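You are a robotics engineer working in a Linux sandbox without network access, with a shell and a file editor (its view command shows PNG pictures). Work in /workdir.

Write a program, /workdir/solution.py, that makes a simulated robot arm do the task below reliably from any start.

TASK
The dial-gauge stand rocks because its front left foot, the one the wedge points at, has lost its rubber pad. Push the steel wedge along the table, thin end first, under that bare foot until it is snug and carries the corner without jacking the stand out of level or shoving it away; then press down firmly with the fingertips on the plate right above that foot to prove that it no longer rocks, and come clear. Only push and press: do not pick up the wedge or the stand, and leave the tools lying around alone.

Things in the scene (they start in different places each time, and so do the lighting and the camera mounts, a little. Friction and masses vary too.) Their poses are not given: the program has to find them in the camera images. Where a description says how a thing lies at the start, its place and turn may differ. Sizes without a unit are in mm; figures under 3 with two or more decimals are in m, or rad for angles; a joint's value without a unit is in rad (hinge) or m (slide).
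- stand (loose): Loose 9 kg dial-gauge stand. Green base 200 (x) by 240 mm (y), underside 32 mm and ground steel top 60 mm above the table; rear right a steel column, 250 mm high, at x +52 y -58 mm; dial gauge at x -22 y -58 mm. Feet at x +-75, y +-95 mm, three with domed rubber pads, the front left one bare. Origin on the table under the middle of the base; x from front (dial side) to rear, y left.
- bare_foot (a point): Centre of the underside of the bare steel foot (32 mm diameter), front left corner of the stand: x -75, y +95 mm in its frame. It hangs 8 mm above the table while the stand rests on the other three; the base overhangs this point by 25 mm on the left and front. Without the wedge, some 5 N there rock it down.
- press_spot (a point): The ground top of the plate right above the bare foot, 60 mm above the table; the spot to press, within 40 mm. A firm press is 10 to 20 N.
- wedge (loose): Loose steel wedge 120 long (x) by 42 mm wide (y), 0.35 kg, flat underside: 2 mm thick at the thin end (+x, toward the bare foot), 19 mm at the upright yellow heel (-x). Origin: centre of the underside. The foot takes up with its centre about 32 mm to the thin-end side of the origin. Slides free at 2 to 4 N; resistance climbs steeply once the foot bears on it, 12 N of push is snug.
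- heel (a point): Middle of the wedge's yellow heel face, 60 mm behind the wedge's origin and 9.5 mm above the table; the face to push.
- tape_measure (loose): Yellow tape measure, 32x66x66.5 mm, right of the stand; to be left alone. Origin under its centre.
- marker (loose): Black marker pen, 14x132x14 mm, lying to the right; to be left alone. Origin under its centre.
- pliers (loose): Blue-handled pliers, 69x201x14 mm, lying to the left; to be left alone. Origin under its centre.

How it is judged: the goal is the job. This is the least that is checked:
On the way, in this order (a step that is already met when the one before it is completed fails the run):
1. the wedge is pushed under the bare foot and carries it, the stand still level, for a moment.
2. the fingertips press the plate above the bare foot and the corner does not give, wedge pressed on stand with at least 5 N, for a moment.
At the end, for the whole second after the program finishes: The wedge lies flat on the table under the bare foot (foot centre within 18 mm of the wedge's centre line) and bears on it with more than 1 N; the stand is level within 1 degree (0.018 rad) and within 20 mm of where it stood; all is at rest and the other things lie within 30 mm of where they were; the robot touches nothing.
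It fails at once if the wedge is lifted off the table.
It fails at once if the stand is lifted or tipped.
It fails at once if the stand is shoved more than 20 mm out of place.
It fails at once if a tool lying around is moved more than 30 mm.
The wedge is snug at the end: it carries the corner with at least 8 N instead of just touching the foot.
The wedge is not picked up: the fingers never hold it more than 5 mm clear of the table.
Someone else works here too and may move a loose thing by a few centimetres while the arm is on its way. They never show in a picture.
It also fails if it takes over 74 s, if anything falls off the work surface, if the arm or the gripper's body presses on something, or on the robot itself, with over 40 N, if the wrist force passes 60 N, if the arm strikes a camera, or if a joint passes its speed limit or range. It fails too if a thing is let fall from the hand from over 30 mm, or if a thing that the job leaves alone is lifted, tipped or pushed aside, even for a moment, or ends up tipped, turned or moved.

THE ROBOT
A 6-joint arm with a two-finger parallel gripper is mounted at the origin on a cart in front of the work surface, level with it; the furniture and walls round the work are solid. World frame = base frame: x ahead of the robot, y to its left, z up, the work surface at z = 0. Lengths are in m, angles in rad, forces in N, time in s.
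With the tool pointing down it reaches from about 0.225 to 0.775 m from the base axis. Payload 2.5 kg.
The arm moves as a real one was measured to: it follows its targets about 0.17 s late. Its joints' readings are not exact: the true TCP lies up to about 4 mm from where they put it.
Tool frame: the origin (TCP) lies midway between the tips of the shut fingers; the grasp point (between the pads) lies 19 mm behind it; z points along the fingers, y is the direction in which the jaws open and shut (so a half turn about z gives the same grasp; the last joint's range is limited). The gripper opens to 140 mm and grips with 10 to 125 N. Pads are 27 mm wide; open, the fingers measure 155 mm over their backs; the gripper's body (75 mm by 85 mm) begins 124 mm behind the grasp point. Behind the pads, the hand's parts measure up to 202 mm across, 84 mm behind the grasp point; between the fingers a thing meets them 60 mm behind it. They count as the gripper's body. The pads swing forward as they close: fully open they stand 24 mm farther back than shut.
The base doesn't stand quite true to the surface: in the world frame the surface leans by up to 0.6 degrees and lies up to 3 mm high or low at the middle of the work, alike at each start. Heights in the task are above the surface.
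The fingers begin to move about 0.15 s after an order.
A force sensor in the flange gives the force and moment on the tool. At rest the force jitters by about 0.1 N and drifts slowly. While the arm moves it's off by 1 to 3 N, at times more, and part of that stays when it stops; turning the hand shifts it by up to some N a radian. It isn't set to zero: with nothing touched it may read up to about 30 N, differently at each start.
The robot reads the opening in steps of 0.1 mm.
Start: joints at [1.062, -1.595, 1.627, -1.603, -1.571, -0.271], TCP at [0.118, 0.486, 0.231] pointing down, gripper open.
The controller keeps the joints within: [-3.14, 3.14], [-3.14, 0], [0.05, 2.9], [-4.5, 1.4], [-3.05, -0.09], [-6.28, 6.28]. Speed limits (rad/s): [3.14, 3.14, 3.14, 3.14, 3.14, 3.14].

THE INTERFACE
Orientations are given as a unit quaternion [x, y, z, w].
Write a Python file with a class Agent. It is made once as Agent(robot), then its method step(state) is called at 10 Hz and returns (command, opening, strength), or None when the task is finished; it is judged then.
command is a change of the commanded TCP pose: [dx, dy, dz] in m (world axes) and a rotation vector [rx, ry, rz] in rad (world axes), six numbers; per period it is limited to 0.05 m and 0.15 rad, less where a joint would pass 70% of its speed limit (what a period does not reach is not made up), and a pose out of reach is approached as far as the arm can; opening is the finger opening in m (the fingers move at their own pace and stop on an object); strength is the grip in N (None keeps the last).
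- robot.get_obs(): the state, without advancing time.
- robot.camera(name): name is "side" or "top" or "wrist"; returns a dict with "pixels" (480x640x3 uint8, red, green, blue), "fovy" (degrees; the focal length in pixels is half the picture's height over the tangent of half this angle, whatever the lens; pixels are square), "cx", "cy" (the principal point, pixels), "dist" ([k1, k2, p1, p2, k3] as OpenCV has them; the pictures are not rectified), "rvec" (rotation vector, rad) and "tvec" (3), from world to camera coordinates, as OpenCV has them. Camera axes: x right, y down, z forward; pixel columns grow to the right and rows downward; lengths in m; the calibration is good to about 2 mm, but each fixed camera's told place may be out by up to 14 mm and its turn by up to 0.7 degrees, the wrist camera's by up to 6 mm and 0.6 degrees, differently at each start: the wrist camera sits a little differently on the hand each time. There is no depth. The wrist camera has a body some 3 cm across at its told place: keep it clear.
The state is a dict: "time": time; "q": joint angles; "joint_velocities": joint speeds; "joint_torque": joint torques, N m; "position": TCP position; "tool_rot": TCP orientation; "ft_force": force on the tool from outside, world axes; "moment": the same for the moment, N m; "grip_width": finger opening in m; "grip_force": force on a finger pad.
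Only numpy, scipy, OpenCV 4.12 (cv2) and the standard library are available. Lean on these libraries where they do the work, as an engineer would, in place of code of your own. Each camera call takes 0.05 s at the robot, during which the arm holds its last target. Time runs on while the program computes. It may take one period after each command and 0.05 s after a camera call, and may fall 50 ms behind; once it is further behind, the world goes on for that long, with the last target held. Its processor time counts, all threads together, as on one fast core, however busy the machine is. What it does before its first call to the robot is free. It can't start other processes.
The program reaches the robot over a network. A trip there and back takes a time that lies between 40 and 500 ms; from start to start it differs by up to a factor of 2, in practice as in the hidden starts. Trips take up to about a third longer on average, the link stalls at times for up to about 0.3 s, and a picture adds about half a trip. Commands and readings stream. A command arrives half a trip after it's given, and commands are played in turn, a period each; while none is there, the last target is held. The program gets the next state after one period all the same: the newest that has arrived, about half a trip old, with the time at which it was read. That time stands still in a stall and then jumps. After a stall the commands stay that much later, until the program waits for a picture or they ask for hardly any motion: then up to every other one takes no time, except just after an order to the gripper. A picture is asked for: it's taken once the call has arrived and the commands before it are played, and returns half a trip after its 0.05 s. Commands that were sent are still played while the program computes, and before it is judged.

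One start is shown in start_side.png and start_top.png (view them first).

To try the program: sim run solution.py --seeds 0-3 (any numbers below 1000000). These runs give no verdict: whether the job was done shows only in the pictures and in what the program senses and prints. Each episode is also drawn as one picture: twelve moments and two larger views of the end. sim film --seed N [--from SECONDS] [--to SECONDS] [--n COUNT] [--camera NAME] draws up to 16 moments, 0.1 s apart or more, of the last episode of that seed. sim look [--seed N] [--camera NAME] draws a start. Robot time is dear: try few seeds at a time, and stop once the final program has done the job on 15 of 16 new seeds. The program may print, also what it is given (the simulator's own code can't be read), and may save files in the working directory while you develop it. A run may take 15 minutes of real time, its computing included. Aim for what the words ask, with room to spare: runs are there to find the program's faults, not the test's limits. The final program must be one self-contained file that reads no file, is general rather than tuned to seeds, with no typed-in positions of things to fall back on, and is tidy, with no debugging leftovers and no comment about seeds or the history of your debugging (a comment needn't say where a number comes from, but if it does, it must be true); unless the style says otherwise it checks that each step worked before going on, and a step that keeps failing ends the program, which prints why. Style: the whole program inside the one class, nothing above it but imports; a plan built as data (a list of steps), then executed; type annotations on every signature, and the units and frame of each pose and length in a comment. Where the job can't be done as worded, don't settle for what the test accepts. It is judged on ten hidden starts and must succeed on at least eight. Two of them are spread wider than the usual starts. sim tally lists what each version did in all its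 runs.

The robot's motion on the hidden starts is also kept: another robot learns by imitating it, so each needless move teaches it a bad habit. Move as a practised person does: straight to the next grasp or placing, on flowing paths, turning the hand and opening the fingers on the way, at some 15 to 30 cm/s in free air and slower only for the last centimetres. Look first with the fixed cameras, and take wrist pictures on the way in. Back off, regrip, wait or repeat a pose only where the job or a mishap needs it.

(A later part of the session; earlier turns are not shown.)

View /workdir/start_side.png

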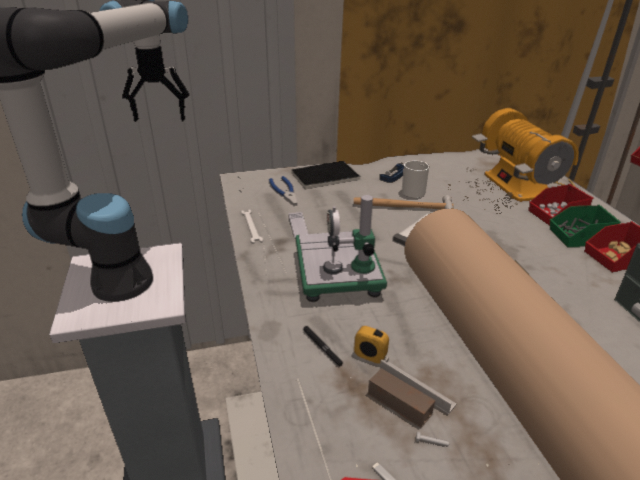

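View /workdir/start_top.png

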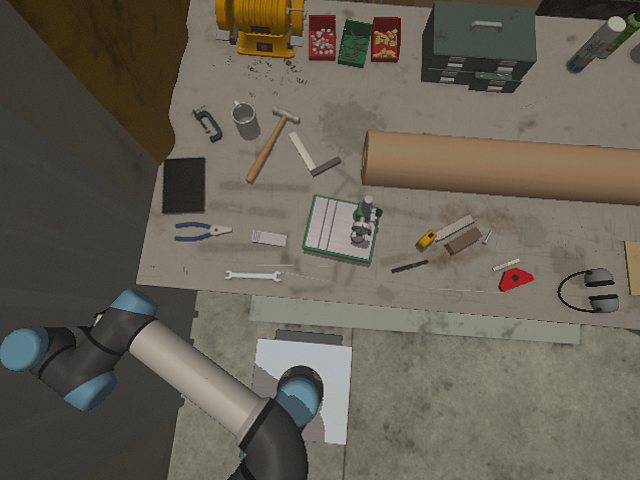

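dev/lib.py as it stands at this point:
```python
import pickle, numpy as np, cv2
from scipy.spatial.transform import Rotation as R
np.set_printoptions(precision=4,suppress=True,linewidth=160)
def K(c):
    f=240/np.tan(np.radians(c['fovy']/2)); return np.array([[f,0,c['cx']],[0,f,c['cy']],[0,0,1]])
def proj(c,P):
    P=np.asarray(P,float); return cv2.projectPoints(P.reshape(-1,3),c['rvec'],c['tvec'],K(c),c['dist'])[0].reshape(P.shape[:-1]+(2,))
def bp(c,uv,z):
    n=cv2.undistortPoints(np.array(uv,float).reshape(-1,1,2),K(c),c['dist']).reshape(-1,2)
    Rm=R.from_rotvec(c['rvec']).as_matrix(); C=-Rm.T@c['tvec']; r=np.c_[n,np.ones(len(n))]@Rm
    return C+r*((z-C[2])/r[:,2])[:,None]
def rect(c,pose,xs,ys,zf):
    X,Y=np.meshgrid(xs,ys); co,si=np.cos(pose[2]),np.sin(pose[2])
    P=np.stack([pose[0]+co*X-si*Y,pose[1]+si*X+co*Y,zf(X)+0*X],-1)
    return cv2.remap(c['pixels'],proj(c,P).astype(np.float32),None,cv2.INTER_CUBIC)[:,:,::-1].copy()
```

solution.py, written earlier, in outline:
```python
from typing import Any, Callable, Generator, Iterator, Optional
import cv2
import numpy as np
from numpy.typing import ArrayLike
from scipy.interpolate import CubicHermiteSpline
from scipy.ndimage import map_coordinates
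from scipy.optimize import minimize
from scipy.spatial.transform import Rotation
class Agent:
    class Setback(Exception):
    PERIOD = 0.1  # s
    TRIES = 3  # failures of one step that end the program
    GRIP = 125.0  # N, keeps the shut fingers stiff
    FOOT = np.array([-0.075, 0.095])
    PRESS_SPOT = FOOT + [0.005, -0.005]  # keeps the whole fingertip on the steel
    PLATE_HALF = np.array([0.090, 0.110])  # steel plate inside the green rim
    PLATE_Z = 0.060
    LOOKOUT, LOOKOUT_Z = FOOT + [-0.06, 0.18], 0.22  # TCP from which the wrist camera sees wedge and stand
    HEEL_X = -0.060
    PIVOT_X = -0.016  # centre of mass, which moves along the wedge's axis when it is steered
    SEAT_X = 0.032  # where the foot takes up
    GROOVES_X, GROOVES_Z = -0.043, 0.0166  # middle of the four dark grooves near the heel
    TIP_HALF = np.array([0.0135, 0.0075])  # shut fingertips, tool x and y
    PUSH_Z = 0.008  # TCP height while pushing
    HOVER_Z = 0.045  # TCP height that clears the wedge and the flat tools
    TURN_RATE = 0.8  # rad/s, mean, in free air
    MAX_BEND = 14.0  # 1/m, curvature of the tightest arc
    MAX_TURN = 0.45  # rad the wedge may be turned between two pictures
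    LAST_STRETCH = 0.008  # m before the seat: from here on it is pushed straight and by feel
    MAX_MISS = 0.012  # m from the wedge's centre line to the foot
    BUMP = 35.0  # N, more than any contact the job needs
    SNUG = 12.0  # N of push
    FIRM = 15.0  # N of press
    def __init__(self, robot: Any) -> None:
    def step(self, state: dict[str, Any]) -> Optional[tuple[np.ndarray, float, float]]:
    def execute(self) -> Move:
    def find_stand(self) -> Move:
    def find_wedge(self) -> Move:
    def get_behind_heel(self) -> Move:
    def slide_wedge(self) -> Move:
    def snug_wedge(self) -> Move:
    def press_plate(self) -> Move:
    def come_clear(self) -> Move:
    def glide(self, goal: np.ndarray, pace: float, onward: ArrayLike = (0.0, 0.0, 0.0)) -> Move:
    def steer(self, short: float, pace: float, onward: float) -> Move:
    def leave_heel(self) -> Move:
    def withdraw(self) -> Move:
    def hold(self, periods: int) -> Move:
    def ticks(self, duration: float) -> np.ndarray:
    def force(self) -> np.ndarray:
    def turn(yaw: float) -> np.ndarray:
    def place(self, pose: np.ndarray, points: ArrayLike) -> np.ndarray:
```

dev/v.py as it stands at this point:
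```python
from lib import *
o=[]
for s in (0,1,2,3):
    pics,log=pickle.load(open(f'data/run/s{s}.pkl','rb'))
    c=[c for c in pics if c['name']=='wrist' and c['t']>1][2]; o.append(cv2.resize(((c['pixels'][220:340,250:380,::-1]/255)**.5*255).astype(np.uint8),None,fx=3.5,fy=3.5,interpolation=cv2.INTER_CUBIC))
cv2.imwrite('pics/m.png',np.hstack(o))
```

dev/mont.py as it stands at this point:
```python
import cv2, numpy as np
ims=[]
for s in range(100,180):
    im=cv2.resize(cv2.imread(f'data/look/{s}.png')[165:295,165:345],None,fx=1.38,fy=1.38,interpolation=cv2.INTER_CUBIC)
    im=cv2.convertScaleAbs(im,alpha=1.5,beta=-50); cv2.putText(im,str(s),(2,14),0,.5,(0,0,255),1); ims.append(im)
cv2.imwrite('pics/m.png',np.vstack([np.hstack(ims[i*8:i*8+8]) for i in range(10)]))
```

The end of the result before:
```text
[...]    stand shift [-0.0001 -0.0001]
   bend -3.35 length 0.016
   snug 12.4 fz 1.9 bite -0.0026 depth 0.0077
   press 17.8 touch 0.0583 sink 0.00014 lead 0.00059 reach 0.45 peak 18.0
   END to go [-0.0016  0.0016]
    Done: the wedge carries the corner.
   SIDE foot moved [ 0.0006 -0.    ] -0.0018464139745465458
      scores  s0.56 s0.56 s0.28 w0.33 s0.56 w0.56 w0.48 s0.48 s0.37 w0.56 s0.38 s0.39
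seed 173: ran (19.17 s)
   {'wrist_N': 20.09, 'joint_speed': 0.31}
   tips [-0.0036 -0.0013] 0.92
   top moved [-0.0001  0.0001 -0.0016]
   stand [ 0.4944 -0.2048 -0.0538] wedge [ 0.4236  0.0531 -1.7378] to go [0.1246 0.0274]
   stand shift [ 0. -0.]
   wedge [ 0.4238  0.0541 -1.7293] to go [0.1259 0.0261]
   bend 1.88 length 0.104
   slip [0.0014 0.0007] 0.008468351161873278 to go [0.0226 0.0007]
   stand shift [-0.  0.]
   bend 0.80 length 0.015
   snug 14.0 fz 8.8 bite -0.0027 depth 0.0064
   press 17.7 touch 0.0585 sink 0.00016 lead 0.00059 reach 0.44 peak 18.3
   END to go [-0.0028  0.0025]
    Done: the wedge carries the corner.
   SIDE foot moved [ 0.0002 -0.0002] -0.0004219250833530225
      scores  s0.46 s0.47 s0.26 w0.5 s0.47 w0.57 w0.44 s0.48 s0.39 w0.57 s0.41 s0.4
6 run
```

```bash
cd /workdir; cat > dev/moved.py <<'E'
from lib import *
import sys,io,contextlib; sys.path.insert(0,'.')
from solution import Agent
a=Agent(None); o=[]
for s in sys.argv[1:]:
    pics,log=pickle.load(open(f'data/run/s{s}.pkl','rb'))
    T=[c for c in pics if c['name']=='top']; W=[c for c in pics if c['name']=='wrist' and c['t']>1]
    with contextlib.redirect_stdout(io.StringIO()):
        s0=a.see_stand(T[0],np.array([.5,0,0]),.35,1,.004); s1=a.see_stand(T[1],s0,.09,.3,.004); sw=a.see_stand(W[0],s1,.045,.04,.002)
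        w=a.see_wedge(W[0],np.r_[a.place(sw,a.FOOT+[0,.16]),sw[2]-np.pi/2],.16,.9)
    w=a.carried(w,sw,s1)
    im=cv2.resize(T[0]['pixels'][:,:,::-1],None,fx=2,fy=2,interpolation=cv2.INTER_CUBIC)
    uv=proj(T[0],np.c_[a.place(w,[[-.06,-.021],[.06,-.021],[.06,.021],[-.06,.021]]),[.019,.002,.002,.019]])*2+.5
    for p in uv: cv2.circle(im,tuple(np.rint(p).astype(int)),2,(0,0,255),-1)
    im2=cv2.resize(T[-1]['pixels'][:,:,::-1],None,fx=2,fy=2,interpolation=cv2.INTER_CUBIC)
    d=cv2.absdiff(im,im2)*3
    im=np.vstack([im[360:580,320:920],d[360:580,320:920]]); cv2.putText(im,s,(2,14),0,.6,(0,0,255),2); o.append(cv2.resize(im,None,fx=.8,fy=.8))
while len(o)%4: o.append(0*o[0])
cv2.imwrite('pics/m.png',np.vstack([np.hstack(o[i:i+4]) for i in range(0,len(o),4)]))
E
python3 dev/moved.py 0 1 2 3 13 149 158 179 110 132 173
```

View /workdir/pics/m.png

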